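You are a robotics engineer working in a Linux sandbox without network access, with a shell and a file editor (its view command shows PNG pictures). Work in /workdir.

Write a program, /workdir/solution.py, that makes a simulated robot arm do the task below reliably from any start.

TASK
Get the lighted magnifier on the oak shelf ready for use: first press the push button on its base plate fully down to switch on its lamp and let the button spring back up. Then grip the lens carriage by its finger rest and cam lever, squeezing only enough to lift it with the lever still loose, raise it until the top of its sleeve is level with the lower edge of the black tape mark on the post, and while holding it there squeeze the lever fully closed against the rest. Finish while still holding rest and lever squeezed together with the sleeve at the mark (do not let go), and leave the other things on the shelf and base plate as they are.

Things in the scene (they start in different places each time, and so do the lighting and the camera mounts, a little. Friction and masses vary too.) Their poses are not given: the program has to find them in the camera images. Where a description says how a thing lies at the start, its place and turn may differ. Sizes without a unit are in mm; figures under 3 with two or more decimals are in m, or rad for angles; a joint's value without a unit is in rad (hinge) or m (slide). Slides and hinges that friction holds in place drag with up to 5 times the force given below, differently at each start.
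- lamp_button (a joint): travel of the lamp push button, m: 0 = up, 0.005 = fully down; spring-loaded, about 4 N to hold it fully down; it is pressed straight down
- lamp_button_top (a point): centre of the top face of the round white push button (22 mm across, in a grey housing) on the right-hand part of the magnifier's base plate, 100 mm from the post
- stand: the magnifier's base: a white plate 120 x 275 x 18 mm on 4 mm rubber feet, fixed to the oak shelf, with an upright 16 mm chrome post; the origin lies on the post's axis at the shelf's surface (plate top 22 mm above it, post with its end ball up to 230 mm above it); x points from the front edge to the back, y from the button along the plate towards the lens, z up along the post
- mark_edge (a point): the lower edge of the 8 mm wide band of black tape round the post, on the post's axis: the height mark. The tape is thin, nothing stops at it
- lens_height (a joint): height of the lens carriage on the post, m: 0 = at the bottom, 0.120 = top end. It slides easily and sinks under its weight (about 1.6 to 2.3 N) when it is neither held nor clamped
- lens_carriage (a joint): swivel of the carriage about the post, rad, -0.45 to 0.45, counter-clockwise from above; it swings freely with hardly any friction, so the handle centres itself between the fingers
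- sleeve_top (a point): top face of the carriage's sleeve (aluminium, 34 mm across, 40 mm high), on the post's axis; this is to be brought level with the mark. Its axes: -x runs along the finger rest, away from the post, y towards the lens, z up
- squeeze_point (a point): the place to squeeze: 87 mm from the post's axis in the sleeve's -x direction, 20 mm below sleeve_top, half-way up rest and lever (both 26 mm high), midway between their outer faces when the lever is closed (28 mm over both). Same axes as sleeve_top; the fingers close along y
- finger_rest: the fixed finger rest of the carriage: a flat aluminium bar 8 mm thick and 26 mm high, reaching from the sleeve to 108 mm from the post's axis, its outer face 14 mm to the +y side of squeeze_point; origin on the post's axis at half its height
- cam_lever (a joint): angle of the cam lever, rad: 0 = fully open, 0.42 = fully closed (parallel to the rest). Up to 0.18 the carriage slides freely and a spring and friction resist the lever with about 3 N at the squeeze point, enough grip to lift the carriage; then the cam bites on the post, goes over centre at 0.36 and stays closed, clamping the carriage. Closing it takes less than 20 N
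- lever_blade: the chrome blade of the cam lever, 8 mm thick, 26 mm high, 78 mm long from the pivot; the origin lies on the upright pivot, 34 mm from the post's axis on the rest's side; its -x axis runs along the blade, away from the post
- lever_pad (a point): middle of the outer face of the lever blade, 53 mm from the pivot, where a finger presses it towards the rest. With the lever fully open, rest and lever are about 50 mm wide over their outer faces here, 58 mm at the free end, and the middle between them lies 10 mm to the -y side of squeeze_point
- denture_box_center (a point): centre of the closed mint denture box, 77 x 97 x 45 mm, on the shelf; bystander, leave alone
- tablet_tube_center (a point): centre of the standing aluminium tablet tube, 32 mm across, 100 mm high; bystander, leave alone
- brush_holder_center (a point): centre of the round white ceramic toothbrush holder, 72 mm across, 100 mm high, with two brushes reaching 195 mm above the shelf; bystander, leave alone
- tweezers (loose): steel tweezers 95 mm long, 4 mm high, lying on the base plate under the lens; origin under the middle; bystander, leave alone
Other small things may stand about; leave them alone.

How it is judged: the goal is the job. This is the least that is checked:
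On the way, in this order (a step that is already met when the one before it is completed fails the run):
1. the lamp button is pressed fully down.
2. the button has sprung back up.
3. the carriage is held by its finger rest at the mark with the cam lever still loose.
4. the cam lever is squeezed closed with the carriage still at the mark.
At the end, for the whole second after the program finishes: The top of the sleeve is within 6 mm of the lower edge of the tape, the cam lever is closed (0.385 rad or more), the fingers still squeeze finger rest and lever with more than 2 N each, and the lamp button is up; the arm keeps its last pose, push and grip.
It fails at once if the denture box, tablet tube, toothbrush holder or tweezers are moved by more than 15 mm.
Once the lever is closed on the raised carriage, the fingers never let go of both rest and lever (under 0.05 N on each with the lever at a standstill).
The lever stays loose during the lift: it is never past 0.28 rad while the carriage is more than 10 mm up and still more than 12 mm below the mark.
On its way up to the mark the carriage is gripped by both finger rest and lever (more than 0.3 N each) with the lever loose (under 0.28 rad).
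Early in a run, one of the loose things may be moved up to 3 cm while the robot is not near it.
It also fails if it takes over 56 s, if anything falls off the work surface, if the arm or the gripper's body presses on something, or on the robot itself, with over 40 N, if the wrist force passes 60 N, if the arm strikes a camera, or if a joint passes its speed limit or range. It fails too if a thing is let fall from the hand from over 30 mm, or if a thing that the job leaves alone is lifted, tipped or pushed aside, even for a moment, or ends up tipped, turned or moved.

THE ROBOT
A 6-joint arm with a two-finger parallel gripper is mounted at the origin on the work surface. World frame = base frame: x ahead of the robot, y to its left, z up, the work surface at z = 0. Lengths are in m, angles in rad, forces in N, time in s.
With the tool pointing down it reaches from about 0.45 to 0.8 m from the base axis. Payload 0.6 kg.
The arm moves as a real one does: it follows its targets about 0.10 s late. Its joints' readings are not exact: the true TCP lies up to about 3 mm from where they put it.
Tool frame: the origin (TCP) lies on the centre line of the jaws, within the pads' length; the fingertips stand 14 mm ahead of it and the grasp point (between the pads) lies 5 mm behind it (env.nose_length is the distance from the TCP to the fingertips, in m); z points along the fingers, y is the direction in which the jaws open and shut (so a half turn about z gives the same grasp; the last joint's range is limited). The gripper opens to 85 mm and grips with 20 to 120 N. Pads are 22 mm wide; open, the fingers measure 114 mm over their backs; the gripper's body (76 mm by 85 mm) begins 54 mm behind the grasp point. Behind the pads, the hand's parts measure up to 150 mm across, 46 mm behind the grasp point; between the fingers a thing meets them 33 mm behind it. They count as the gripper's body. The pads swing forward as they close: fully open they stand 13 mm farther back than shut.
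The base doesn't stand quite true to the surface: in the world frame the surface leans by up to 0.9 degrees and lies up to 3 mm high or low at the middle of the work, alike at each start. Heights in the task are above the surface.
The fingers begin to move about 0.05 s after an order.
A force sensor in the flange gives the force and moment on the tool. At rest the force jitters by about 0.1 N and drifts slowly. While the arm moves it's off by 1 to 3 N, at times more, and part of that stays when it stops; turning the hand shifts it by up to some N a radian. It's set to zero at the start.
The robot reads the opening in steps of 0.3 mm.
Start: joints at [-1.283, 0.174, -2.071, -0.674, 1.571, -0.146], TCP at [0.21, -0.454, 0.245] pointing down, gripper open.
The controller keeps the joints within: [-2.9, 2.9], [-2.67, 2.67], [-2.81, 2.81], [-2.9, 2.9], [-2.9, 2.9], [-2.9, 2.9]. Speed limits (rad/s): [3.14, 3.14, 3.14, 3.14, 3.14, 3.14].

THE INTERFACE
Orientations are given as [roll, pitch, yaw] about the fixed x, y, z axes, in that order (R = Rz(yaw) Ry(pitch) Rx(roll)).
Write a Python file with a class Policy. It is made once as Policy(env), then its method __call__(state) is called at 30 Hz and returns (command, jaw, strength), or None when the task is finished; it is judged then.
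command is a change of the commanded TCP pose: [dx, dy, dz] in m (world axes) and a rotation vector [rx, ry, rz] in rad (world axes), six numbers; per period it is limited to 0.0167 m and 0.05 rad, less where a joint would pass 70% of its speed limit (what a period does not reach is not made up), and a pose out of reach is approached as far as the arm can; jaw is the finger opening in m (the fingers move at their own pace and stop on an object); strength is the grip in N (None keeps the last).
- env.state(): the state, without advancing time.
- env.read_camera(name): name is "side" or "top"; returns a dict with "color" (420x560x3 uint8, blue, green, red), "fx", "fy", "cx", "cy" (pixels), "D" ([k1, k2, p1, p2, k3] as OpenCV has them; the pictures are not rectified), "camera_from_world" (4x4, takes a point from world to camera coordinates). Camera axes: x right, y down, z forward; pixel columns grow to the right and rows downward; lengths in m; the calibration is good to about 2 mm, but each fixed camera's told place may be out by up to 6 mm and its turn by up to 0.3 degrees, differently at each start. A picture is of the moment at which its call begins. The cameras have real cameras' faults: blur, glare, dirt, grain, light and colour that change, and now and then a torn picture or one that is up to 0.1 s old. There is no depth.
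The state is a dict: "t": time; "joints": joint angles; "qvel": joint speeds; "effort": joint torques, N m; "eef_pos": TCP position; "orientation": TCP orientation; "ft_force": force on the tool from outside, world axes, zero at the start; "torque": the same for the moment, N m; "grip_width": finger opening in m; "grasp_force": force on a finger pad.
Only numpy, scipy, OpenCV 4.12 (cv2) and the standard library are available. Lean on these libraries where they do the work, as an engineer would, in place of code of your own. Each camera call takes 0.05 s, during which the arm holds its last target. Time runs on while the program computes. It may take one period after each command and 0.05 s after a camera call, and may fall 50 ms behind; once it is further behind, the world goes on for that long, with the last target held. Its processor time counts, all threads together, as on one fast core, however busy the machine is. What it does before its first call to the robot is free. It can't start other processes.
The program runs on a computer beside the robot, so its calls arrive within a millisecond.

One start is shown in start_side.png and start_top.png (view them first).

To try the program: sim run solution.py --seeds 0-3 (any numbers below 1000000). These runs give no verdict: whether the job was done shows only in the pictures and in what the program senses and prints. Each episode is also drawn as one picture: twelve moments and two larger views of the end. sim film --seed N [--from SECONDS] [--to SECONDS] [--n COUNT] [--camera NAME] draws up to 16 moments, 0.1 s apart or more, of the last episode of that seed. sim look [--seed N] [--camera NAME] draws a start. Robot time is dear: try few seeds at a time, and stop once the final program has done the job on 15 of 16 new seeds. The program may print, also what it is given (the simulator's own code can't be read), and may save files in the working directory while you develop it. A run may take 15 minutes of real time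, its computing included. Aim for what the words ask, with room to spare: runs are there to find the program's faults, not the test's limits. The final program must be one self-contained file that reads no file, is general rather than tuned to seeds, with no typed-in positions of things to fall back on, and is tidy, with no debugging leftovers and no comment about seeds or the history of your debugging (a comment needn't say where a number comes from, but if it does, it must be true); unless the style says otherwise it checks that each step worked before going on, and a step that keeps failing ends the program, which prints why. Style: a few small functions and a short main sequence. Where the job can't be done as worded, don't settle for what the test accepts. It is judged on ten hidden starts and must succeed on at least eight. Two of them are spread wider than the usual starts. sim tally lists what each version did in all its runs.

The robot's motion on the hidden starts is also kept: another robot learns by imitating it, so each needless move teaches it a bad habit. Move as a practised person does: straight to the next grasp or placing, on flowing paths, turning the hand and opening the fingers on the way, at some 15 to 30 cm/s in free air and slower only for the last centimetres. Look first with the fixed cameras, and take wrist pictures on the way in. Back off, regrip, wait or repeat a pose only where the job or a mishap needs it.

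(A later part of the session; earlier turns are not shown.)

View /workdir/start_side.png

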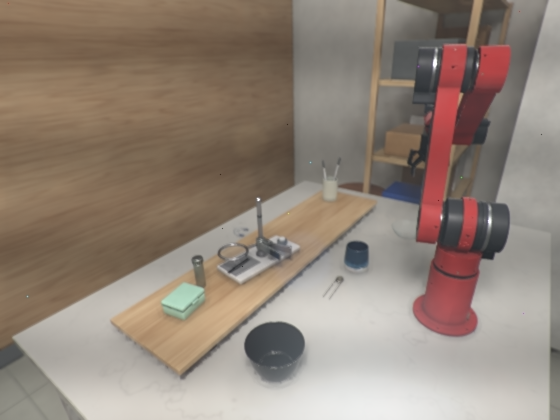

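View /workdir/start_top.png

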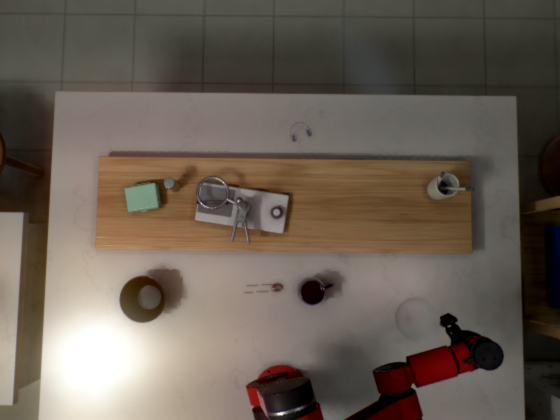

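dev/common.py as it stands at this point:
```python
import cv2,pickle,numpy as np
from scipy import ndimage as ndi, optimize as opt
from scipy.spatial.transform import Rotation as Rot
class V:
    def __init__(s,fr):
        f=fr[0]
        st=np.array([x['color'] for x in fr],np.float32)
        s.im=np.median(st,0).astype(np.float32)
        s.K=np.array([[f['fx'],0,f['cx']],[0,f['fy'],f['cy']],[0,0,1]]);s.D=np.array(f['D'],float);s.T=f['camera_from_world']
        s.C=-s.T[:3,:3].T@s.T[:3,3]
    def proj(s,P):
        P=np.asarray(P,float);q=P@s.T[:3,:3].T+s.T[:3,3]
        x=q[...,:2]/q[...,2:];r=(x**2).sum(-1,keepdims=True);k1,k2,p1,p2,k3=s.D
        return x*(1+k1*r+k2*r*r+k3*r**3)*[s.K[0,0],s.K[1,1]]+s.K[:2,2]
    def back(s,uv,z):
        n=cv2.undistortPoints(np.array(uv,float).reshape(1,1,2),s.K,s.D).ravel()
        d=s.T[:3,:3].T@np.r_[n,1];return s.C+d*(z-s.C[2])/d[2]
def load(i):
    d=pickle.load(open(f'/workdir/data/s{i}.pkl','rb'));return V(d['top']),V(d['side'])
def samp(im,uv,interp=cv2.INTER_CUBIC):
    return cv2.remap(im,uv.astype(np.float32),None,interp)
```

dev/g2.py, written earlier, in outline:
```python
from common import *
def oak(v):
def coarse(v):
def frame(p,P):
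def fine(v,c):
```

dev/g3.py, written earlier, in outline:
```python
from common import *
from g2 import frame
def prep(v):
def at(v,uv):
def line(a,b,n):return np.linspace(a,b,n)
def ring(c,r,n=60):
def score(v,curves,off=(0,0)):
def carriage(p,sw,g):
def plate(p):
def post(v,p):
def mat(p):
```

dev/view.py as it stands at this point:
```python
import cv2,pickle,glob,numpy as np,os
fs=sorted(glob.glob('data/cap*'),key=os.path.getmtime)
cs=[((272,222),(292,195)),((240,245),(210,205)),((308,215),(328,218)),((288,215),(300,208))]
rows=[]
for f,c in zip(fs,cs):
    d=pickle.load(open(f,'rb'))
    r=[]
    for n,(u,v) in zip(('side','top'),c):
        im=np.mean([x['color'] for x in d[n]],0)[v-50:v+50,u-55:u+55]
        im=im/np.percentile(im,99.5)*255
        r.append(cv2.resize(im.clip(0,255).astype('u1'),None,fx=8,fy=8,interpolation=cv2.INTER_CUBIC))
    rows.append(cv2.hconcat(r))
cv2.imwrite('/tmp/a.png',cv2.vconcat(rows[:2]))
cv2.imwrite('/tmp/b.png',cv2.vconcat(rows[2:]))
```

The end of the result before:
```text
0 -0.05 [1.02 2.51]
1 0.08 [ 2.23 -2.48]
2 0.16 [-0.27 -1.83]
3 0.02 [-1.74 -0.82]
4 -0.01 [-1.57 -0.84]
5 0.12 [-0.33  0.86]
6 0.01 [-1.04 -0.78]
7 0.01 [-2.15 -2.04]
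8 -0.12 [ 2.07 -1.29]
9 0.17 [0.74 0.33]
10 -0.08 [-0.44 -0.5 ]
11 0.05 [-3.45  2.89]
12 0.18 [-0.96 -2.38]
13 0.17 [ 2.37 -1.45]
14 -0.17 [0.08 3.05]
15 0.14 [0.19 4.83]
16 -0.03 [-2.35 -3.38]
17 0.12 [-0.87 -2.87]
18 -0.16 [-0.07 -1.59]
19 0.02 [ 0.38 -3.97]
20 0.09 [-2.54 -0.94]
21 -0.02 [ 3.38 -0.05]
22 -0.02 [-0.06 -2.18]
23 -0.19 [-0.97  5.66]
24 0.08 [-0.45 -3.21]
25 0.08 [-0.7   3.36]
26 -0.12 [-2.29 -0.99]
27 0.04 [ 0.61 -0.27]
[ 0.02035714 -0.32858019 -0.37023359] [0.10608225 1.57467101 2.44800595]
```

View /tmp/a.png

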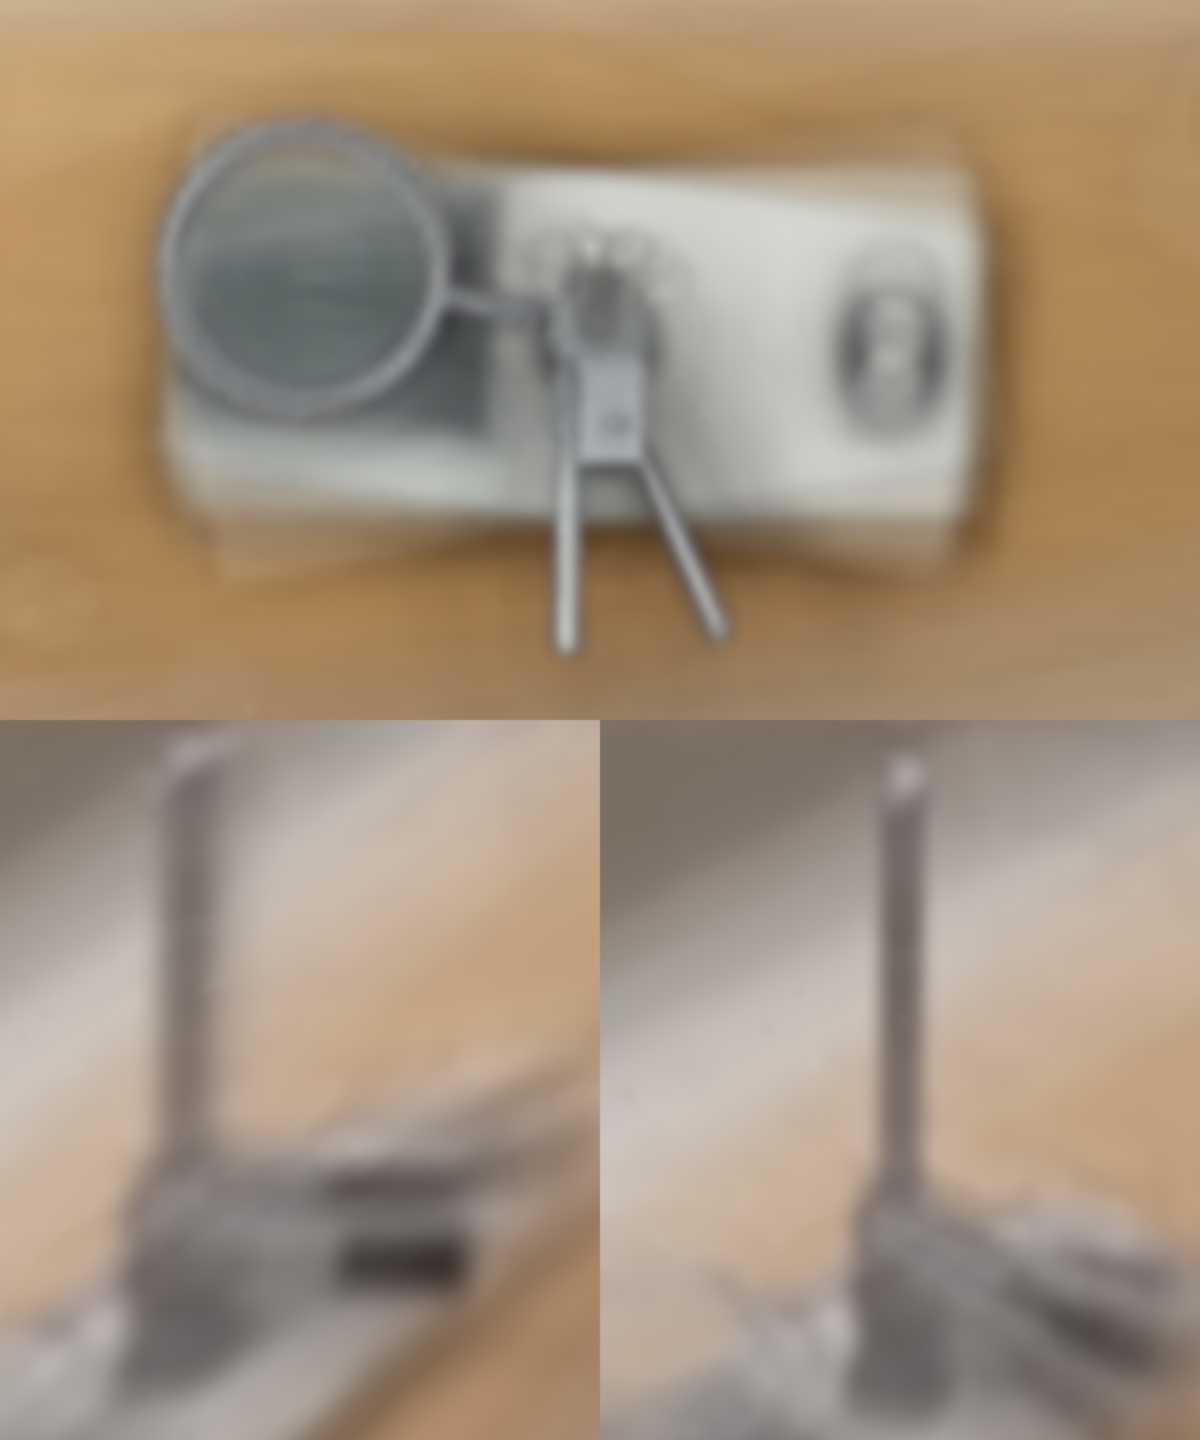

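```bash
cd /workdir/dev; cat > g4.py <<'E'
from common import *
from g2 import oak,frame
from g3 import nm
F=np.load('fit.npy');R=[]
for i in range(28):
    t,s=load(i);w=oak(t)
    tt=np.linspace(-.95,.95,80)
    def cost(q,d):
        x,y,a,hx,hy=q;P=[];N=[]
        for sg in(-1,1):
            P+=[np.c_[sg*hx+0*tt,tt*hy,0*tt],np.c_[tt*hx,sg*hy+0*tt,0*tt]];N+=[np.tile([sg,0,0],(80,1)),np.tile([0,sg,0],(80,1))]
        P=np.vstack(P);N=np.vstack(N);p=np.array([x,y,.04,a])
        f=lambda Q:ndi.map_coordinates(w,t.proj(frame(p,Q)).T[::-1],order=1)
        return 100*(f(P+d*N)-f(P-d*N)).mean()
    q=[.585,0,0,.145,.585]
    for d in(.02,.008,.003):q=nm(lambda q:cost(q,d),q,[d/2]*5)
    R.append(q);print(i,q.round(4),F[i,1:].round(1))
R=np.array(R);print(R.mean(0),R.std(0));print(np.corrcoef(np.c_[R,F[:,1:]].T).round(2))
E
python3 g4.py
```

```text
0 [ 0.5858  0.0013 -0.0036  0.1462  0.5831] [1.  2.5]
1 [ 0.5765  0.0122 -0.0009  0.1457  0.5812] [ 2.2 -2.5]
2 [ 5.881e-01 -1.000e-03  3.000e-04  1.468e-01  5.841e-01] [-0.3 -1.8]
3 [ 5.800e-01 -6.600e-03  3.000e-04  1.469e-01  5.833e-01] [-1.7 -0.8]
4 [ 5.757e-01  1.000e-04 -5.400e-03  1.453e-01  5.801e-01] [-1.6 -0.8]
5 [ 5.802e-01 -5.000e-04 -4.700e-03  1.459e-01  5.821e-01] [-0.3  0.9]
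6 [ 0.5799 -0.0044  0.0036  0.1457  0.5824] [-1.  -0.8]
7 [ 0.5802 -0.0031  0.0031  0.146   0.5823] [-2.1 -2. ]
8 [ 0.5828 -0.0023 -0.0016  0.1465  0.5831] [ 2.1 -1.3]
9 [ 0.5888  0.001  -0.0039  0.1462  0.583 ] [0.7 0.3]
10 [ 0.581   0.0012 -0.0044  0.1461  0.5822] [-0.4 -0.5]
11 [ 5.730e-01 -3.000e-04  2.100e-03  1.463e-01  5.827e-01] [-3.5  2.9]
12 [ 0.5815  0.0061 -0.0041  0.1452  0.5804] [-1.  -2.4]
13 [ 0.5868  0.0014 -0.0009  0.1455  0.5837] [ 2.4 -1.4]
14 [0.5766 0.0051 0.0029 0.1469 0.5833] [0.1 3. ]
15 [5.770e-01 5.500e-03 3.000e-04 1.461e-01 5.823e-01] [0.2 4.8]
16 [ 0.5776 -0.0067 -0.0017  0.1451  0.5827] [-2.3 -3.4]
17 [ 0.574   0.0066 -0.0009  0.1461  0.5821] [-0.9 -2.9]
18 [ 0.5817  0.0044 -0.0012  0.1451  0.5797] [-0.1 -1.6]
19 [0.5854 0.0074 0.0037 0.1447 0.5811] [ 0.4 -4. ]
20 [ 0.5805 -0.0077  0.0029  0.1463  0.583 ] [-2.5 -0.9]
21 [ 0.5862  0.0075 -0.0018  0.1468  0.5841] [ 3.4 -0. ]
22 [ 0.5788 -0.0028 -0.0026  0.1471  0.5845] [-0.1 -2.2]
23 [ 0.5793 -0.0041 -0.0064  0.146   0.5823] [-1.   5.7]
24 [0.573  0.0078 0.0011 0.1461 0.5802] [-0.4 -3.2]
25 [5.728e-01 3.000e-04 2.500e-03 1.461e-01 5.812e-01] [-0.7  3.4]
26 [ 0.5736  0.0023 -0.0053  0.1454  0.5808] [-2.3 -1. ]
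27 [ 0.5844 -0.006   0.0006  0.1464  0.5824] [ 0.6 -0.3]
[ 0.58004966  0.00086881 -0.00093179  0.14602058  0.58226552] [0.00466839 0.00503985 0.00296376 0.00060393 0.00125388]
[[ 1.   -0.12 -0.1   0.07  0.44  0.54 -0.14]
 [-0.12  1.   -0.04 -0.23 -0.39  0.47 -0.12]
 [-0.1  -0.04  1.    0.13  0.12 -0.12 -0.11]
 [ 0.07 -0.23  0.13  1.    0.72  0.16  0.33]
 [ 0.44 -0.39  0.12  0.72  1.    0.25  0.18]
 [ 0.54  0.47 -0.12  0.16  0.25  1.   -0.03]
 [-0.14 -0.12 -0.11  0.33  0.18 -0.03  1.  ]]
```

```bash
cd /workdir/dev; cat > g5.py <<'E'
from common import *
from g2 import frame
from g3 import prep,line,ring,score,nm,poses
import sys
F=np.load('fit.npy')
VS=[load(i) for i in range(28)]
for t,s in VS:prep(t);prep(s)
def poly(c,n=20):
    c=np.array(c,float);return [line(c[i],c[i+1],n) for i in range(len(c)-1)]
def groups(v,p,sw,g):
    q=p+[0,0,0,sw];u=np.cross(p[:3]-v.C,[0,0,1]);u/=np.linalg.norm(u)
    w=np.cross(u,p[:3]+[0,0,.22]-v.C);w/=np.linalg.norm(w)
    a=np.linspace(0,np.pi,12)[:,None]
    G={}
    G['ring']=[('r',1.5,frame(q,ring(g['ring'][:3],g['ring'][3])))]
    z,h,x0,x1=g['pad']
    G['pad']=[('e',.8,frame(q,c)) for c in poly([[x0,.014,z+h],[x1,.014,z+h],[x1,.014,z-h],[x0,.014,z-h],[x0,.014,z+h]],8)]
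    x0,x1,y0,y1=g['mat']
    G['mat']=[('e',.8,frame(p,c)) for c in poly([[x1,y1,.022],[x0,y1,.022],[x0,y0,.022],[x1,y0,.022]])]
    G['far']=[('e',.8,frame(p,c)) for c in poly([[.06,.145,g['far'][0]],[.06,-.13,g['far'][0]],[-.06,-.13,g['far'][0]]])]
    G['near']=[('e',.8,frame(p,c)) for c in poly([[.06,.145,g['near'][0]],[-.06,.145,g['near'][0]],[-.06,-.13,g['near'][0]]])]
    r,o0,o1=g['post']
    G['post']=[('e',1,line(p[:3]+(sg*r+o0)*u+[0,0,.1],p[:3]+(sg*r+o1)*u+[0,0,.21],25)) for sg in(-1,1)]
    G['ball']=[('e',1,p[:3]+o1*u+[0,0,g['ball'][0]]+g['ball'][1]*(np.cos(a)*u+np.sin(a)*w))]
    return G
g=dict(ring=[.02,.1,.075,.046],pad=[.069,.01,-.062,-.106],mat=[-.033,.053,.036,.1405],far=[.022],near=[.004],post=[.008,0,0],ball=[.22,.01])
def topc(p,sw,g):
    q=p+[0,0,0,sw];yr,y0,an=g['bars']
    return [('r',1.5,frame(q,ring(g['ring'][:3],g['ring'][3]))),('r',2,frame(q,line([-.055,yr,.083],[-.105,yr,.083],20))),
      ('r',2,frame(q,np.array([-.034,y0,.083])+np.linspace(.025,.075,20)[:,None]*[-np.cos(an),-np.sin(an),0]))]
g['bars']=[.01,-.009,.42]
for it in range(3):
    for i,(t,s) in enumerate(VS):
        p=poses[i]
        F[i,0]=nm(lambda a:-score(t,topc(p,a[0],g)),F[i,:1],[.02])[0]
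        cv=sum(groups(s,p,F[i,0],g).values(),[])
        if it<2:F[i,1:]=opt.brute(lambda o:-score(s,cv,o),[slice(-6,6.1,1)]*2,finish=None)
        F[i,1:]=nm(lambda o:-score(s,cv,o),F[i,1:],[.5,.5])
    for k in g:
        def cost(x):
            h=dict(g);h[k]=x;c=0
            for i,(t,s) in enumerate(VS):
                if k!='bars':c-=score(s,groups(s,poses[i],F[i,0],h)[k],F[i,1:])
                if k in('ring','bars'):c-=score(t,topc(poses[i],F[i,0],h))
            return c
        g[k]=nm(cost,g[k],[.002]*len(g[k]))
    print({k:np.round(v,4).tolist() for k,v in g.items()},F.mean(0),F.std(0),flush=True)
D=[]
for i,(t,s) in enumerate(VS):
    G=groups(s,poses[i],F[i,0],g);d=np.arange(-2,2.01,.05)
    r=[d[np.argmax([score(s,G[k],F[i,1:]+[0,e]) for e in d])] for k in G if k!='post'];D.append(r)
    print(i,F[i].round(2),np.round(r,2))
print(list(G),np.std(D,0))
pickle.dump((g,F),open('g5.pkl','wb'))
print(np.linalg.lstsq(np.c_[np.ones(28),poses[:,0]-.58,poses[:,1]],F[:,1:],rcond=None)[0])
E
time python3 g5.py
```

```text
{'ring': [0.0198, 0.0996, 0.0744, 0.0455], 'pad': [0.0678, 0.0, -0.0638, -0.1032], 'mat': [-0.0272, 0.0384, 0.0383, 0.1407], 'far': [0.0187], 'near': [0.0075], 'post': [0.0068, -0.0004, 0.0002], 'ball': [0.2242, 0.0062], 'bars': [0.0109, -0.0095, 0.4193]} [ 0.01919922 -0.23865492 -1.49243606] [0.10625175 1.624366   1.51133211]
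{'ring': [0.0198, 0.0996, 0.0744, 0.0454], 'pad': [0.0678, -0.0, -0.0648, -0.1033], 'mat': [-0.0305, 0.0294, 0.0393, 0.1403], 'far': [0.0167], 'near': [0.0089], 'post': [0.0069, -0.0006, 0.0], 'ball': [0.2248, 0.0055], 'bars': [0.011, -0.0096, 0.4189]} [ 0.02032645 -0.23782844 -1.85860741] [0.10731741 1.62420362 1.46594066]
{'ring': [0.0198, 0.0996, 0.0744, 0.0454], 'pad': [0.068, -0.0, -0.0654, -0.1031], 'mat': [-0.0312, 0.0283, 0.0397, 0.1404], 'far': [0.0153], 'near': [0.0089], 'post': [0.0069, -0.0006, -0.0], 'ball': [0.2251, 0.0053], 'bars': [0.011, -0.0096, 0.4192]} [ 0.02046596 -0.20682782 -1.85258272] [0.10739639 1.60445423 1.51805867]
0 [-0.04  1.45 -0.57] [ 2.    2.   -0.2  -1.1  -0.15  1.05]
1 [ 0.1   2.42 -2.29] [-0.2   0.6  -2.    0.25 -2.   -1.1 ]
2 [ 0.15 -0.91 -2.28] [ 2.   -0.15  0.    2.   -0.55  1.1 ]
3 [ 0.   -1.38 -3.13] [ 2.   -0.05 -0.05  0.4  -0.8  -0.1 ]
4 [ 0.01 -1.52 -2.14] [ 2.    0.55 -0.05 -0.45 -0.35 -1.15]
5 [ 0.11  0.05 -3.27] [ 2.   -0.35 -0.05 -1.05  0.5   1.55]
6 [ 0.02 -1.56 -1.25] [-0.15  0.3   0.35 -0.95 -2.    1.35]
7 [-0.01 -1.33 -2.8 ] [ 2.   -0.8   0.15  2.   -0.3   2.  ]
8 [-0.1   1.65 -1.58] [-0.3   0.3   0.   -1.65 -2.    0.05]
9 [0.16 0.61 0.3 ] [ 2.    0.    0.05  1.85 -0.55  0.8 ]
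10 [-0.07 -0.48 -1.73] [ 2.   -0.75  0.2  -0.7  -0.3  -2.  ]
11 [ 0.04 -3.15 -2.04] [-0.25  0.05  0.25  2.   -2.    0.5 ]
12 [ 0.17 -0.68 -0.47] [-0.2  -0.6   1.05  1.65 -2.   -0.15]
13 [ 0.2   2.09 -2.31] [ 2.   -0.2   1.25  2.   -0.15  0.1 ]
14 [-0.17 -0.51 -1.44] [-0.1   0.25 -1.3   2.    1.45 -0.35]
15 [0.14 0.85 1.14] [-0.15 -1.15  1.5   1.05  0.55 -0.65]
16 [-0.04 -2.18 -2.08] [-0.25 -0.5  -2.    2.    1.1   0.  ]
17 [ 0.13 -0.37 -2.89] [-0.2 -0.2 -2.   0.6 -2.  -1.9]
18 [-0.14  0.51 -2.1 ] [ 2.    0.05 -0.2  -0.45 -0.15  0.45]
19 [ 0.05  0.71 -4.93] [ 2.    0.1   0.   -0.2  -0.95 -0.25]
20 [ 0.08 -3.22 -1.33] [-0.1  -1.9  -0.05 -0.85 -2.   -2.  ]
21 [-0.03  3.78 -1.88] [ 1.4  -0.8   0.15 -0.2  -1.2   0.35]
22 [-0.05 -0.17 -2.11] [ 2.    0.15 -0.15  0.3  -0.6   0.5 ]
23 [-0.21 -0.53  1.84] [ 0.05 -1.8  -1.6   2.    0.7  -1.65]
24 [ 0.07 -0.09 -5.51] [ 1.8   0.4  -0.1   1.15 -0.8   0.75]
25 [ 0.09 -0.93 -0.72] [ 0.05 -0.2  -1.5   2.    1.1  -2.  ]
26 [-0.14 -2.06 -3.17] [ 2.    0.1  -0.3   0.6  -0.75  0.  ]
27 [ 0.05  1.16 -1.13] [ 2.    0.1   0.2   2.   -1.25 -0.4 ]
['ring', 'pad', 'mat', 'far', 'near', 'post', 'ball'] [1.04770157 0.73900961 0.89596602 1.2151192  1.03116458 1.10013189]
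[[-0.25125885 -1.83995441]
 [11.06075365  4.17456144]
 [ 5.33244889 -1.49696783]]

real	3m14.436s
user	3m13.558s
sys	0m0.723s
```

```bash
cd /workdir/dev; cat > ov.py <<'E'
from common import *
from g2 import frame
from g3 import poses,line,ring
src=open('g5.py').read();exec(src[src.index('def poly'):src.index('g=dict')])
g,F=pickle.load(open('g5.pkl','rb'))
T=[]
for i in [0,2,3,4,12,15,19,23]:
    t,s=load(i);p=poses[i];c=(s.proj(p[:3]+[0,0,.09])+F[i,1:]).astype(int)-[42,42]
    im=s.im[c[1]:c[1]+84,c[0]:c[0]+76];im=(im/np.percentile(im,99)*255).clip(0,255).astype('u1');k=7
    im=cv2.resize(im,None,fx=k,fy=k,interpolation=cv2.INTER_CUBIC)
    for G in groups(s,p,F[i,0],g).values():
        for _,_,P in G:
            for u in (s.proj(P)+F[i,1:]-c+.5)*k-.5:cv2.circle(im,tuple(np.round(u).astype(int)),1,(0,0,255),-1)
    T.append(im)
cv2.imwrite('/tmp/a.png',cv2.vconcat([cv2.hconcat(T[:4]),cv2.hconcat(T[4:])]))
E
python3 ov.py
```

View /tmp/a.png

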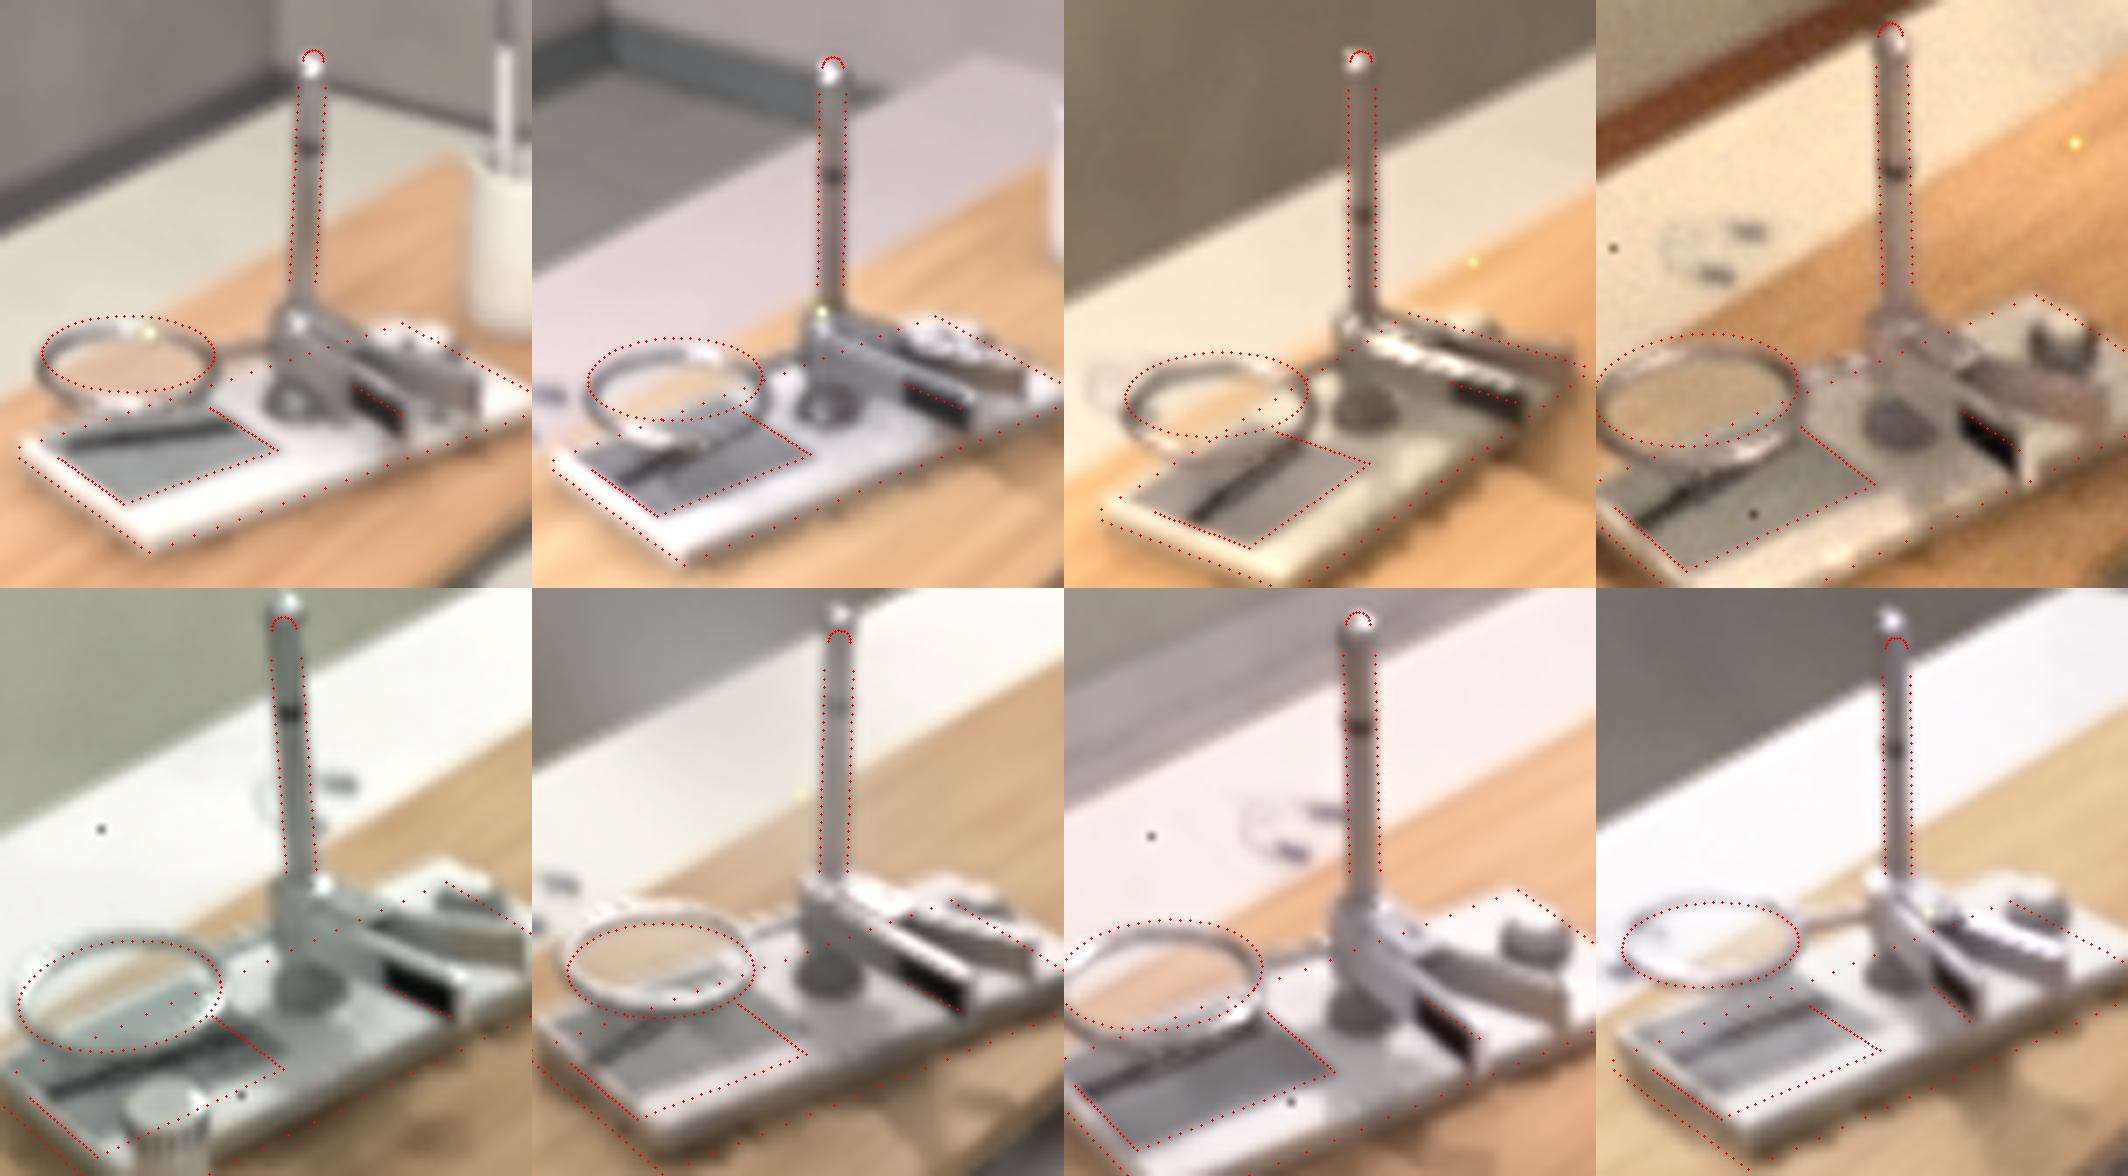

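```bash
cd /workdir/dev; cat > g6.py <<'E'
from common import *
from g2 import frame
from g3 import line,nm,poses
g,F=pickle.load(open('g5.pkl','rb'))
def despeckle(im):
    k=np.ones((3,3),'u1');k[1,1]=0
    return np.clip(im,cv2.erode(im,k)-4,cv2.dilate(im,k)+4)
def grid(a,b,c):return np.stack(np.meshgrid(a,b,c,indexing='ij'),-1).reshape(-1,3)
ls=np.linspace
d=np.arange(-8,8.01,.1);O=np.stack(np.meshgrid(d,d),-1)
def field(im,uv,w=None):
    # mean of im over points, for each shift
    return np.mean([samp(im,O+u) for u in uv],0)
T=[];R=[];S=[]
for i in range(28):
    t,s=load(i);p=poses[i];q=p+[0,0,0,F[i,0]]
    im=despeckle(s.im);L=np.log(im.mean(2)+8)
    f=lambda P,fr:field(L,s.proj(frame(fr,P)))
    X=ls(-.102,-.068,6)
    pad=(f(grid(X,[.014],[.069-.016,.069+.016]),q)-f(grid(X,[.014],[.066,.069,.072]),q))
    ends=f(grid([-.115,-.053],[.014],[.066,.072]),q)-f(grid([-.1,-.068],[.014],[.066,.072]),q)
    Y=ls(.045,.135,10);e=.006
    mat=(f(grid([-.033-e],Y,[.022]),p)-f(grid([-.033+e],Y,[.022]),p))
    Xm=ls(-.028,.02,6);mat2=(f(grid(Xm,[.036-e],[.022]),p)-f(grid(Xm,[.036+e],[.022]),p))
    u=np.cross(p[:3]-s.C,[0,0,1]);u/=np.linalg.norm(u)
    Z=ls(.1,.21,20)[:,None]*[0,0,1]+p[:3]
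    C=cv2.GaussianBlur(np.log(im+8),(0,0),.3)
    po=0
    for P in Z:
        a,b,c,dd=[samp(C,O+s.proj(P+k*u)) for k in(-.012,-.004,.004,.012)]
        po=po+np.minimum(np.linalg.norm(a-b,axis=-1),np.linalg.norm(c-dd,axis=-1))/20
    ball=field(L-cv2.GaussianBlur(L,(0,0),2),s.proj([p[:3]+[0,0,.225]]))
    tot=pad+.3*ends+mat+mat2+2*po+ball
    a,b=np.unravel_index(tot.argmax(),tot.shape)
    lo,hi=max(b-15,0),b+16
    bb=lo+po[a,lo:hi].argmax()
    w=slice(max(a-20,0),a+21);col=lambda m:d[w][m[w].argmax()]
    r=[d[bb],d[b],d[a],col(pad[:,bb]),col((mat+mat2)[:,bb]),col(ball[:,bb-15:bb+16].max(1))];R.append(r)
    print(i,np.round(r,1),np.round([x[a,b] for x in(pad,ends,mat,mat2,po,ball)],2))
    off=np.array([d[bb],r[3]])
    Zs,Xs=np.meshgrid(np.arange(.245,0.07,-.0004),np.arange(-.025,.025,.0004),indexing='ij')
    st=samp(im,s.proj(p[:3]+Xs[...,None]*u+Zs[...,None]*[0,0,1])+off);S.append(st)
    v=st/np.median(st[:,55:70])*110;v=v.clip(0,255).astype('u1');cv2.putText(v,str(i),(0,14),0,.5,(0,0,255));T.append(v)
R=np.array(R);print(R.mean(0),R.std(0));print('pad-mat',(R[:,3]-R[:,4]).std(),'pad-ball',(R[:,3]-R[:,5]).std(),'mat-ball',(R[:,4]-R[:,5]).std())
cv2.imwrite('/tmp/a.png',cv2.vconcat([cv2.hconcat(T[:14]),cv2.hconcat(T[14:])]))
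np.save('strips.npy',S)
E
time python3 g6.py
```

View /tmp/a.png

```text
0 [ 1.2  1.2  0.4  0.8 -0.3  0.9] [1.04 0.88 0.23 0.36 0.51 0.43]
1 [ 2.   2.2 -3.3 -2.9 -4.8 -3.5] [1.01 1.11 0.2  0.16 0.47 0.29]
2 [-0.8 -0.8 -1.1 -0.9 -1.9 -0.8] [1.02 0.85 0.29 0.25 0.65 0.42]
3 [-1.2 -1.2 -2.3 -1.9 -2.9 -3. ] [1.06 0.71 0.26 0.16 0.59 0.21]
4 [-1.9 -2.1 -1.3 -0.6 -1.7 -1.3] [1.41 1.22 0.34 0.2  0.53 0.01]
5 [-0.2 -0.2 -2.2 -1.8 -2.8 -1.3] [0.87 0.78 0.18 0.21 0.6  0.23]
6 [-1.  -1.  -1.9 -1.4 -3.2 -3. ] [ 1.15  1.02  0.21  0.1   0.49 -0.  ]
7 [-1.9 -2.  -2.  -1.3 -2.2 -3.3] [0.96 0.8  0.22 0.39 0.75 0.04]
8 [ 2.   1.9 -2.5 -1.9 -3.8 -3.7] [1.27 1.   0.17 0.08 0.62 0.06]
9 [0.3 0.3 1.5 1.9 0.5 1.4] [0.85 0.82 0.33 0.11 0.4  0.48]
10 [-0.6 -0.6 -0.6  0.3 -1.3 -0.8] [0.62 0.61 0.3  0.3  0.67 0.19]
11 [-2.9 -2.9 -3.2 -2.8 -4.3 -3.4] [ 0.9   0.83  0.08  0.1   0.32 -0.01]
12 [-0.9 -0.9 -2.5 -2.2 -2.8 -4.4] [1.72 1.4  0.19 0.29 0.82 0.02]
13 [ 2.3  2.3 -1.2 -0.8 -1.8 -2.3] [0.98 0.88 0.25 0.15 0.59 0.38]
14 [-0.5 -0.6 -3.  -2.6 -4.2 -5. ] [1.62 0.92 0.25 0.12 0.91 0.  ]
15 [ 0.7  0.3 -1.2 -0.5 -2.1 -2.8] [ 1.65  0.94  0.25  0.19  0.53 -0.03]
16 [-2.6 -2.6 -3.6 -3.3 -4.2 -5.1] [1.59 1.25 0.18 0.23 0.52 0.02]
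17 [-0.4 -0.4 -4.3 -3.9 -5.3 -4.5] [0.91 0.85 0.24 0.14 0.51 0.27]
18 [-0.3 -0.4 -1.7 -0.4 -2.3 -2.2] [ 0.72  0.67  0.27  0.25  0.34 -0.02]
19 [ 0.4  0.1 -3.7 -2.5 -4.8 -5.3] [1.18 0.85 0.32 0.38 0.83 0.01]
20 [-2.6 -2.7 -2.2 -1.7 -3.2 -4.2] [1.7  1.27 0.31 0.07 0.58 0.06]
21 [ 3.7  3.6 -0.6 -0.3 -0.8 -2.1] [1.05 0.62 0.19 0.25 0.77 0.46]
22 [-0.3 -0.5 -1.2 -0.8 -1.8 -1.2] [1.15 0.98 0.35 0.24 0.62 0.36]
23 [-0.9 -1.  -1.3 -0.9 -1.1 -1.8] [1.17 0.7  0.29 0.3  0.75 0.44]
24 [ 0.1 -0.  -4.2 -3.8 -5.1 -4.6] [1.03 0.76 0.27 0.21 0.57 0.47]
25 [-0.6 -0.6 -1.7 -1.4 -3.2 -3.7] [ 1.51  0.81  0.11  0.04  0.87 -0.01]
26 [-2.6 -2.5 -2.  -1.9 -3.  -3.4] [1.16 1.1  0.23 0.23 0.46 0.26]
27 [ 0.9  0.7  0.1  1.  -0.6 -1.1] [0.98 0.76 0.27 0.36 0.8  0.1 ]
[-0.30714286 -0.37142857 -1.88571429 -1.375      -2.67857143 -2.69642857] [1.57319706 1.56589936 1.33969994 1.38063779 1.50079911 1.70366876]
pad-mat 0.47319743905322337 pad-ball 0.8645218095477222 mat-ball 0.8447542209882978

real	0m19.281s
user	0m18.809s
sys	0m0.788s
```

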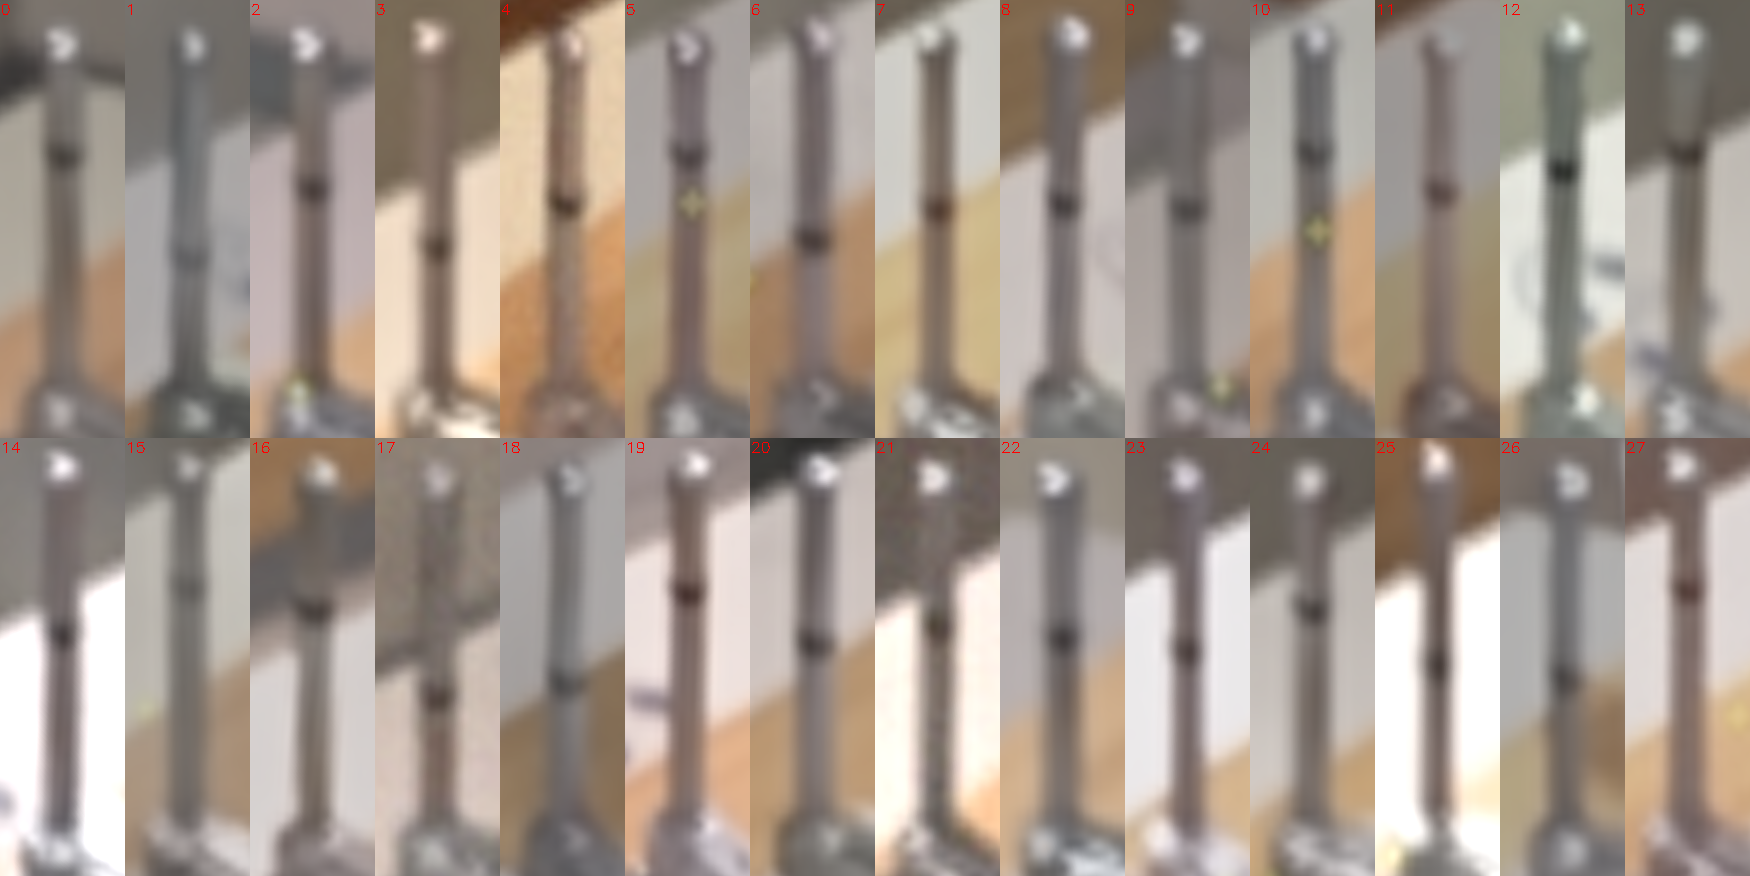

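```bash
cd /workdir; cat > solution.py <<'E'
"""Switch on the magnifier's lamp, raise its lens carriage to the tape mark and clamp it there."""
from collections import deque

import cv2
import numpy as np
from scipy import interpolate, ndimage, optimize
from scipy.spatial.transform import Rotation, Slerp

DT = 1 / 30
UP = np.array([0.0, 0.0, 1.0])

# The magnifier in its own frame (origin: post axis on the shelf), carriage at the bottom.
PLATE_CENTRE = np.array([0.0, 0.0075, 0.022])
PLATE_HALF = np.array([0.060, 0.1375])
MAT_CORNER = (-0.033, 0.036)
BUTTON_TOP = np.array([0.0, -0.100, 0.042])
SLEEVE_TOP = 0.084
SQUEEZE_Z = SLEEVE_TOP - 0.020
SQUEEZE_RADIUS = 0.087
POST_RADIUS = 0.008
TAPE_WIDTH = 0.008
LEVER_OPEN = 0.42
RING_CENTRE = np.array([0.020, 0.100, SQUEEZE_Z])
RING_RADIUS = 0.0455


class Failure(Exception):
    """A step did not work."""


# ---------------------------------------------------------------- seeing

class View:
    """A camera's calibration and a cleaned picture made from several exposures."""

    def __init__(self, env, name, count):
        shots = [env.read_camera(name) for _ in range(count)]
        shot = shots[0]
        self.K = np.array([[shot["fx"], 0, shot["cx"]], [0, shot["fy"], shot["cy"]], [0, 0, 1]])
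        self.D = np.array(shot["D"], float)
        self.R, self.t = shot["camera_from_world"][:3, :3], shot["camera_from_world"][:3, 3]
        self.centre = -self.R.T @ self.t
        stack = np.array([s["color"] for s in shots], np.float32)
        image = (stack.sum(0) - stack.max(0) - stack.min(0)) / (count - 2)
        around = np.array([[1, 1, 1], [1, 0, 1], [1, 1, 1]], np.uint8)
        image = np.clip(image, cv2.erode(image, around) - 4, cv2.dilate(image, around) + 4)
        self.colour = np.log(image + 8)
        self.grey = np.log(image.mean(2) + 8)

    def pixels(self, points):
        p = points @ self.R.T + self.t
        xy = p[..., :2] / p[..., 2:]
        r2 = (xy ** 2).sum(-1, keepdims=True)
        k1, k2, _, _, k3 = self.D
        return xy * (1 + r2 * (k1 + r2 * (k2 + r2 * k3))) * np.diag(self.K)[:2] + self.K[:2, 2]

    def ray(self, pixel):
        xy = cv2.undistortPoints(pixel.reshape(1, 1, 2), self.K, self.D).ravel()
        direction = self.R.T @ np.append(xy, 1)
        return direction / np.linalg.norm(direction)

    def across(self, point):
        """Level unit vector square to the line of sight."""
        side = np.cross(point - self.centre, UP)
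        return side / np.linalg.norm(side)


def sample(image, pixels):
    """Interpolated picture values at an array (..., 2) of pixels."""
    flat = pixels.reshape(-1, pixels.shape[-2], 2).astype(np.float32)
    values = cv2.remap(image, flat, None, cv2.INTER_CUBIC, borderMode=cv2.BORDER_REPLICATE)
    return values.reshape(pixels.shape[:-1] + image.shape[2:])


def grid(*axes):
    return np.stack(np.meshgrid(*axes, indexing="ij"), -1).reshape(-1, len(axes))


def place(points, origin, yaw):
    c, s = np.cos(yaw), np.sin(yaw)
    return np.asarray(points) @ np.array([[c, s, 0], [-s, c, 0], [0, 0, 1]]) + origin


def find_plate(top, z):
    """Origin and yaw of the stand on a shelf at height z: the plate is a rectangle that is not oak."""
    oak = cv2.GaussianBlur(top.colour[..., 2] - top.colour[..., 0], (0, 0), 0.6)
    cell, half = 0.006, 30
    xs, ys = np.arange(0.2, 1.0, cell), np.arange(-0.7, 0.7, cell)
    plan = sample(oak, top.pixels(grid(xs, ys, [z + PLATE_CENTRE[2]]).reshape(len(xs), -1, 3)))
    span = np.arange(-half, half + 1) * cell
    matches = []
    for yaw in np.arange(-0.9, 0.9, 0.06):
        outside = (abs(place(grid(span, span, [0]), 0, -yaw)[:, :2]) - PLATE_HALF).max(1)
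        template = np.select([outside > 0.02, outside > 0, outside > -0.02], [0, 1, -1], -0.3)
        fit = cv2.matchTemplate(plan, np.float32(template).reshape(len(span), -1), cv2.TM_CCOEFF_NORMED)
        _, best, _, (col, row) = cv2.minMaxLoc(fit)
        matches.append((best, xs[row + half], ys[col + half], yaw))
    quality, *guess = max(matches)
    if quality < 0.25:
        raise Failure("the base plate is not visible from above")

    def outline(margin):
        along, (x, y) = np.linspace(-0.9, 0.9, 40), PLATE_HALF
        return np.vstack([grid([-x - margin, x + margin], along * y, [0]),
                          grid(along * x, [-y - margin, y + margin], [0])])

    edges = np.array([outline(-0.003), outline(0.003)])

    def cost(p):
        inner, outer = sample(oak, top.pixels(place(edges, [p[0], p[1], z + PLATE_CENTRE[2]], p[2])))
        return (inner - outer).mean()

    simplex = guess + np.vstack([np.zeros(3), np.diag([0.003, 0.003, 0.03])])
    x, y, yaw = optimize.minimize(cost, guess, method="Nelder-Mead", options={"initial_simplex": simplex}).x
    return place(-PLATE_CENTRE, [x, y, z + PLATE_CENTRE[2]], yaw), yaw


def ridge(view, curves, width):
    """How much each curve (..., n, 2, in pixels) stands out from both its sides."""
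    normal = np.gradient(curves, axis=-2)[..., ::-1] * [1, -1]
    normal *= width / np.linalg.norm(normal, axis=-1, keepdims=True)
    left, mid, right = (sample(view.colour, curves + k * normal) for k in (-1, 0, 1))
    return np.tanh(np.sqrt(((mid - left) * (mid - right)).sum(-1).clip(0)) / 0.6).mean(-1)


def lens_ring():
    angle = np.linspace(0, 2 * np.pi, 60)
    return RING_CENTRE + RING_RADIUS * np.c_[np.cos(angle), np.sin(angle), 0 * angle]


def find_swivel(top, origin, yaw):
    """World yaw of the carriage, from the lens ring and the top edges of rest and lever."""
    edge_z = SQUEEZE_Z + 0.013
    rest = grid(np.linspace(-0.055, -0.105, 20), [0.0105], [edge_z])
    lever = place(grid(np.linspace(-0.025, -0.075, 20), [0], [0]), [-0.034, -0.0095, edge_z], LEVER_OPEN)
    yaws = yaw + np.arange(-0.45, 0.45, 0.005)
    score = sum(ridge(top, top.pixels(np.array([place(part, origin, a) for a in yaws])), width)
                for part, width in ((rest, 2), (lever, 2), (lens_ring(), 1.5)))
    return yaws[score.argmax()]


def side_scores(side, origin, yaw, swivel, shifts):
    """For each pixel shift, how well the rest's black pad, the grey mat and the post fit the side view."""
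    def seen(image, points, turn):
        return sample(image, side.pixels(place(points, origin, turn)) + shifts[:, None])

    def contrast(light, dark, turn):
        return seen(side.grey, light, turn).mean(1) - seen(side.grey, dark, turn).mean(1)

    def on_rest(xs, zs):
        return grid(xs, [0.014], SQUEEZE_Z + np.array(zs))

    xs = np.linspace(-0.102, -0.068, 6)
    pad = contrast(on_rest(xs, [-0.014, 0.014]), on_rest(xs, [-0.005, 0, 0.005]), swivel)
    pad += 0.3 * contrast(on_rest([-0.115, -0.053], [-0.003, 0.003]), on_rest(xs[[0, -1]], [-0.003, 0.003]), swivel)

    def mat_edges(inset):
        (x, y), z = MAT_CORNER, [PLATE_CENTRE[2]]
        return np.vstack([grid([x + inset], y + np.linspace(0.01, 0.1, 12), z),
                          grid(x + np.linspace(0.008, 0.055, 8), [y + inset], z)])

    mat = contrast(mat_edges(-0.005), mat_edges(0.005), yaw)
    axis = np.linspace(0.10, 0.21, 20)[:, None] * UP
    a, b, c, d = (seen(side.colour, axis + k * POST_RADIUS * side.across(origin), 0) for k in (-1.5, -0.5, 0.5, 1.5))
    post = np.minimum(np.linalg.norm(a - b, axis=-1), np.linalg.norm(c - d, axis=-1)).mean(1)
    return pad, mat, post


def align_side(side, origin, yaw, swivel):
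    """Pixel shift that lays the magnifier's model onto the side view."""
    shift = np.zeros(2)
    for reach, step in ((18, 1.0), (1.5, 0.1)):
        span = np.arange(-reach, reach + step / 2, step)
        shifts = shift + grid(span, span)
        pad, mat, post = side_scores(side, origin, yaw, swivel, shifts)
        best = (pad + 4 * mat + 2 * post).argmax()
        shift = shifts[best]
    if pad[best] < 0.2 or post[best] < 0.1:
        raise Failure("the finger rest and post are not visible from the side")
    return shift


def find_mark(side, origin, shift):
    """Height of the tape's lower edge above the shelf: the darkest narrow band on the post."""
    step = 0.0005
    zs = np.arange(SLEEVE_TOP, 0.225, step)
    across = side.across(origin)
    offsets = np.linspace(-0.75, 0.75, 7)[:, None]
    surface = POST_RADIUS * (offsets * across + np.sqrt(1 - offsets ** 2) * np.cross(across, UP))
    profile = sample(side.grey, side.pixels(origin + zs[:, None, None] * UP + surface) + shift).mean(1)
    profile = ndimage.gaussian_filter1d(profile, 0.002 / step)
    gap = round(1.2 * TAPE_WIDTH / step)
    below, band, above = profile[:-2 * gap], profile[gap:-gap], profile[2 * gap:]
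    zs = zs[gap:-gap]
    depth = (np.minimum(below, above) - band) * (zs > SLEEVE_TOP + 0.02)
    if depth.max() < 0.015:
        raise Failure("the tape mark is not visible")
    near = abs(zs - zs[depth.argmax()]) < 0.004
    return zs[near][(below + above - 2 * band)[near].argmax()] - TAPE_WIDTH / 2


def triangulate(views, pixels):
    rays = [view.ray(pixel) for view, pixel in zip(views, pixels)]
    normals = [np.eye(3) - np.outer(ray, ray) for ray in rays]
    return np.linalg.solve(sum(normals), sum(n @ view.centre for n, view in zip(normals, views)))


def survey(env):
    """Stand origin, stand yaw, carriage yaw and the lift that brings the sleeve's top to the mark."""
    top, side = View(env, "top", 4), View(env, "side", 6)
    z = 0.05
    for _ in range(2):
        seen, yaw = find_plate(top, z)
        swivel = find_swivel(top, seen, yaw)
        shift = align_side(side, seen, yaw, swivel)
        origin = triangulate((top, side), (top.pixels(seen), side.pixels(seen) + shift))
        z = origin[2]
    return origin, yaw, swivel, find_mark(side, seen, shift) - SLEEVE_TOP


# ---------------------------------------------------------------- moving

def pointing_down(yaw):
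    return Rotation.from_euler("xyz", [np.pi, 0, yaw])


class Arm:
    """Follows a wanted TCP pose and trims away the arm's sag. Its moves are generators of commands."""

    def __init__(self, state):
        self.state = state
        self.pos = state["eef_pos"].copy()
        self.rot = Rotation.from_euler("xyz", state["orientation"])
        self.jaw = 0.085
        self.wanted = deque([(self.pos, self.rot)] * 4, maxlen=4)

    def step(self, pos=None, rot=None, trim=0.0):
        pos, rot = self.pos if pos is None else pos, self.rot if rot is None else rot
        due_pos, due_rot = self.wanted[0]
        actual_rot = Rotation.from_euler("xyz", self.state["orientation"])
        move = pos - self.pos + trim * (due_pos - self.state["eef_pos"])
        turn = (rot * self.rot.inv()).as_rotvec() + trim * (due_rot * actual_rot.inv()).as_rotvec()
        self.pos, self.rot = pos, rot
        self.wanted.append((pos, rot))
        return np.r_[move, turn], self.jaw, 40.0

    def hold(self, seconds, trim=0.0):
        for _ in range(round(seconds / DT)):
            yield self.step(trim=trim)

    def travel(self, points, speed, yaw=None, jaw=None, end_speed=0.0, trim=0.1):
        """Smooth path shaped by the control points, with the turn and the jaw change made on the way."""
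        points = np.vstack([self.pos, points])
        curve = interpolate.BPoly(points[:, None], [0, 1])(np.linspace(0, 1, 200))
        length = np.r_[0, np.cumsum(np.linalg.norm(np.diff(curve, axis=0), axis=1))]
        along = interpolate.make_interp_spline(length / length[-1], curve, k=1)
        goal = self.rot if yaw is None else pointing_down(yaw)
        turning = Slerp([0, 1], Rotation.concatenate([self.rot, goal]))
        seconds = max(1.5 * length[-1] / speed, 1.6 * (goal * self.rot.inv()).magnitude(), 0.4)
        progress = interpolate.CubicHermiteSpline([0, 1], [0, 1], [0, end_speed * seconds / length[-1]])
        start_jaw = self.jaw
        for t in np.linspace(0, 1, round(seconds / DT) + 1)[1:]:
            if jaw is not None:
                self.jaw = np.interp(t, [0.2, 0.6], [start_jaw, jaw])
            early = min(t / 0.8, 1)
            yield self.step(along(progress(t)), turning(early ** 2 * (3 - 2 * early)), trim)


class Policy:
    def __init__(self, env):
        self.arm = None
        self.steps = self.run(env)

    def __call__(self, state):
        self.arm = self.arm or Arm(state)
        self.arm.state = state
        try:
            return next(self.steps, None)
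        except Failure as why:
            print("Stopped:", why)
            return None
E
cat > dev/off.py <<'E'
import sys,time,pickle,numpy as np
sys.path.insert(0,'/workdir');import solution as S
class Env:
    def __init__(s,i):s.d=pickle.load(open(f'/workdir/data/s{i}.pkl','rb'));s.k=0
    def read_camera(s,n):s.k+=1;return s.d[n][s.k%6]
if __name__=='__main__':
  for i in range(28):
    e=Env(i);t=time.process_time();o,y,sw,l=S.survey(e)[:4];print(i,o.round(4),round(y,3),round(sw-y,3),round(l,4),round(time.process_time()-t,2))
E
python3 dev/off.py
```

```text
0 [ 0.5628 -0.1434  0.043 ] -0.296 -0.045 0.092 0.48
1 [0.5986 0.217  0.0577] 0.272 0.085 0.05 0.44
2 [ 0.6081 -0.0692  0.0486] -0.25 0.17 0.08 0.43
3 [ 0.6137 -0.0144  0.0522] 0.051 0.025 0.057 0.39
4 [0.5478 0.1066 0.0482] -0.254 0.0 0.0725 0.27
5 [0.5254 0.0327 0.0529] -0.13 0.13 0.092 0.35
6 [ 0.5385 -0.0596  0.0527] -0.067 0.015 0.057 0.26
7 [ 0.528  -0.0222  0.0489] -0.159 0.025 0.0725 0.42
8 [0.6203 0.2008 0.0539] 0.178 -0.12 0.0715 0.42
9 [ 0.6343 -0.0554  0.0374] 0.169 0.155 0.071 0.43
10 [0.548  0.0204 0.045 ] -0.207 -0.07 0.0925 0.42
11 [ 0.5378 -0.0805  0.0574] -0.267 0.05 0.0765 0.42
12 [0.6056 0.1786 0.0521] -0.195 0.195 0.088 0.42
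13 [0.6159 0.138  0.0495] -0.145 0.185 0.093 0.42
14 [0.6149 0.0914 0.0552] 0.224 -0.18 0.0755 0.42
15 [0.5533 0.0011 0.0483] -0.272 0.14 0.094 0.43
16 [0.6378 0.0218 0.0572] -0.089 -0.02 0.086 0.49
17 [ 0.6291 -0.0339  0.0631] -0.081 0.12 0.0495 0.53
18 [0.5492 0.1046 0.0486] -0.242 -0.15 0.055 0.54
19 [0.582  0.1509 0.0568] -0.255 0.04 0.0905 0.53
20 [ 0.5388 -0.0702  0.0527] 0.017 0.07 0.071 0.54
21 [0.6085 0.0007 0.0464] -0.248 -0.025 0.0805 0.54
22 [ 0.5484 -0.1676  0.049 ] 0.089 -0.04 0.0745 0.55
23 [ 0.591  -0.0341  0.0459] -0.236 -0.21 0.0725 0.54
24 [ 0.5843 -0.0583  0.0617] 0.009 0.1 0.085 0.4
25 [ 0.6059 -0.0766  0.0529] -0.074 0.075 0.0625 0.54
26 [ 0.5478 -0.162   0.0542] 0.128 -0.13 0.058 0.54
27 [0.5574 0.0447 0.0421] -0.099 0.045 0.0935 0.53
```

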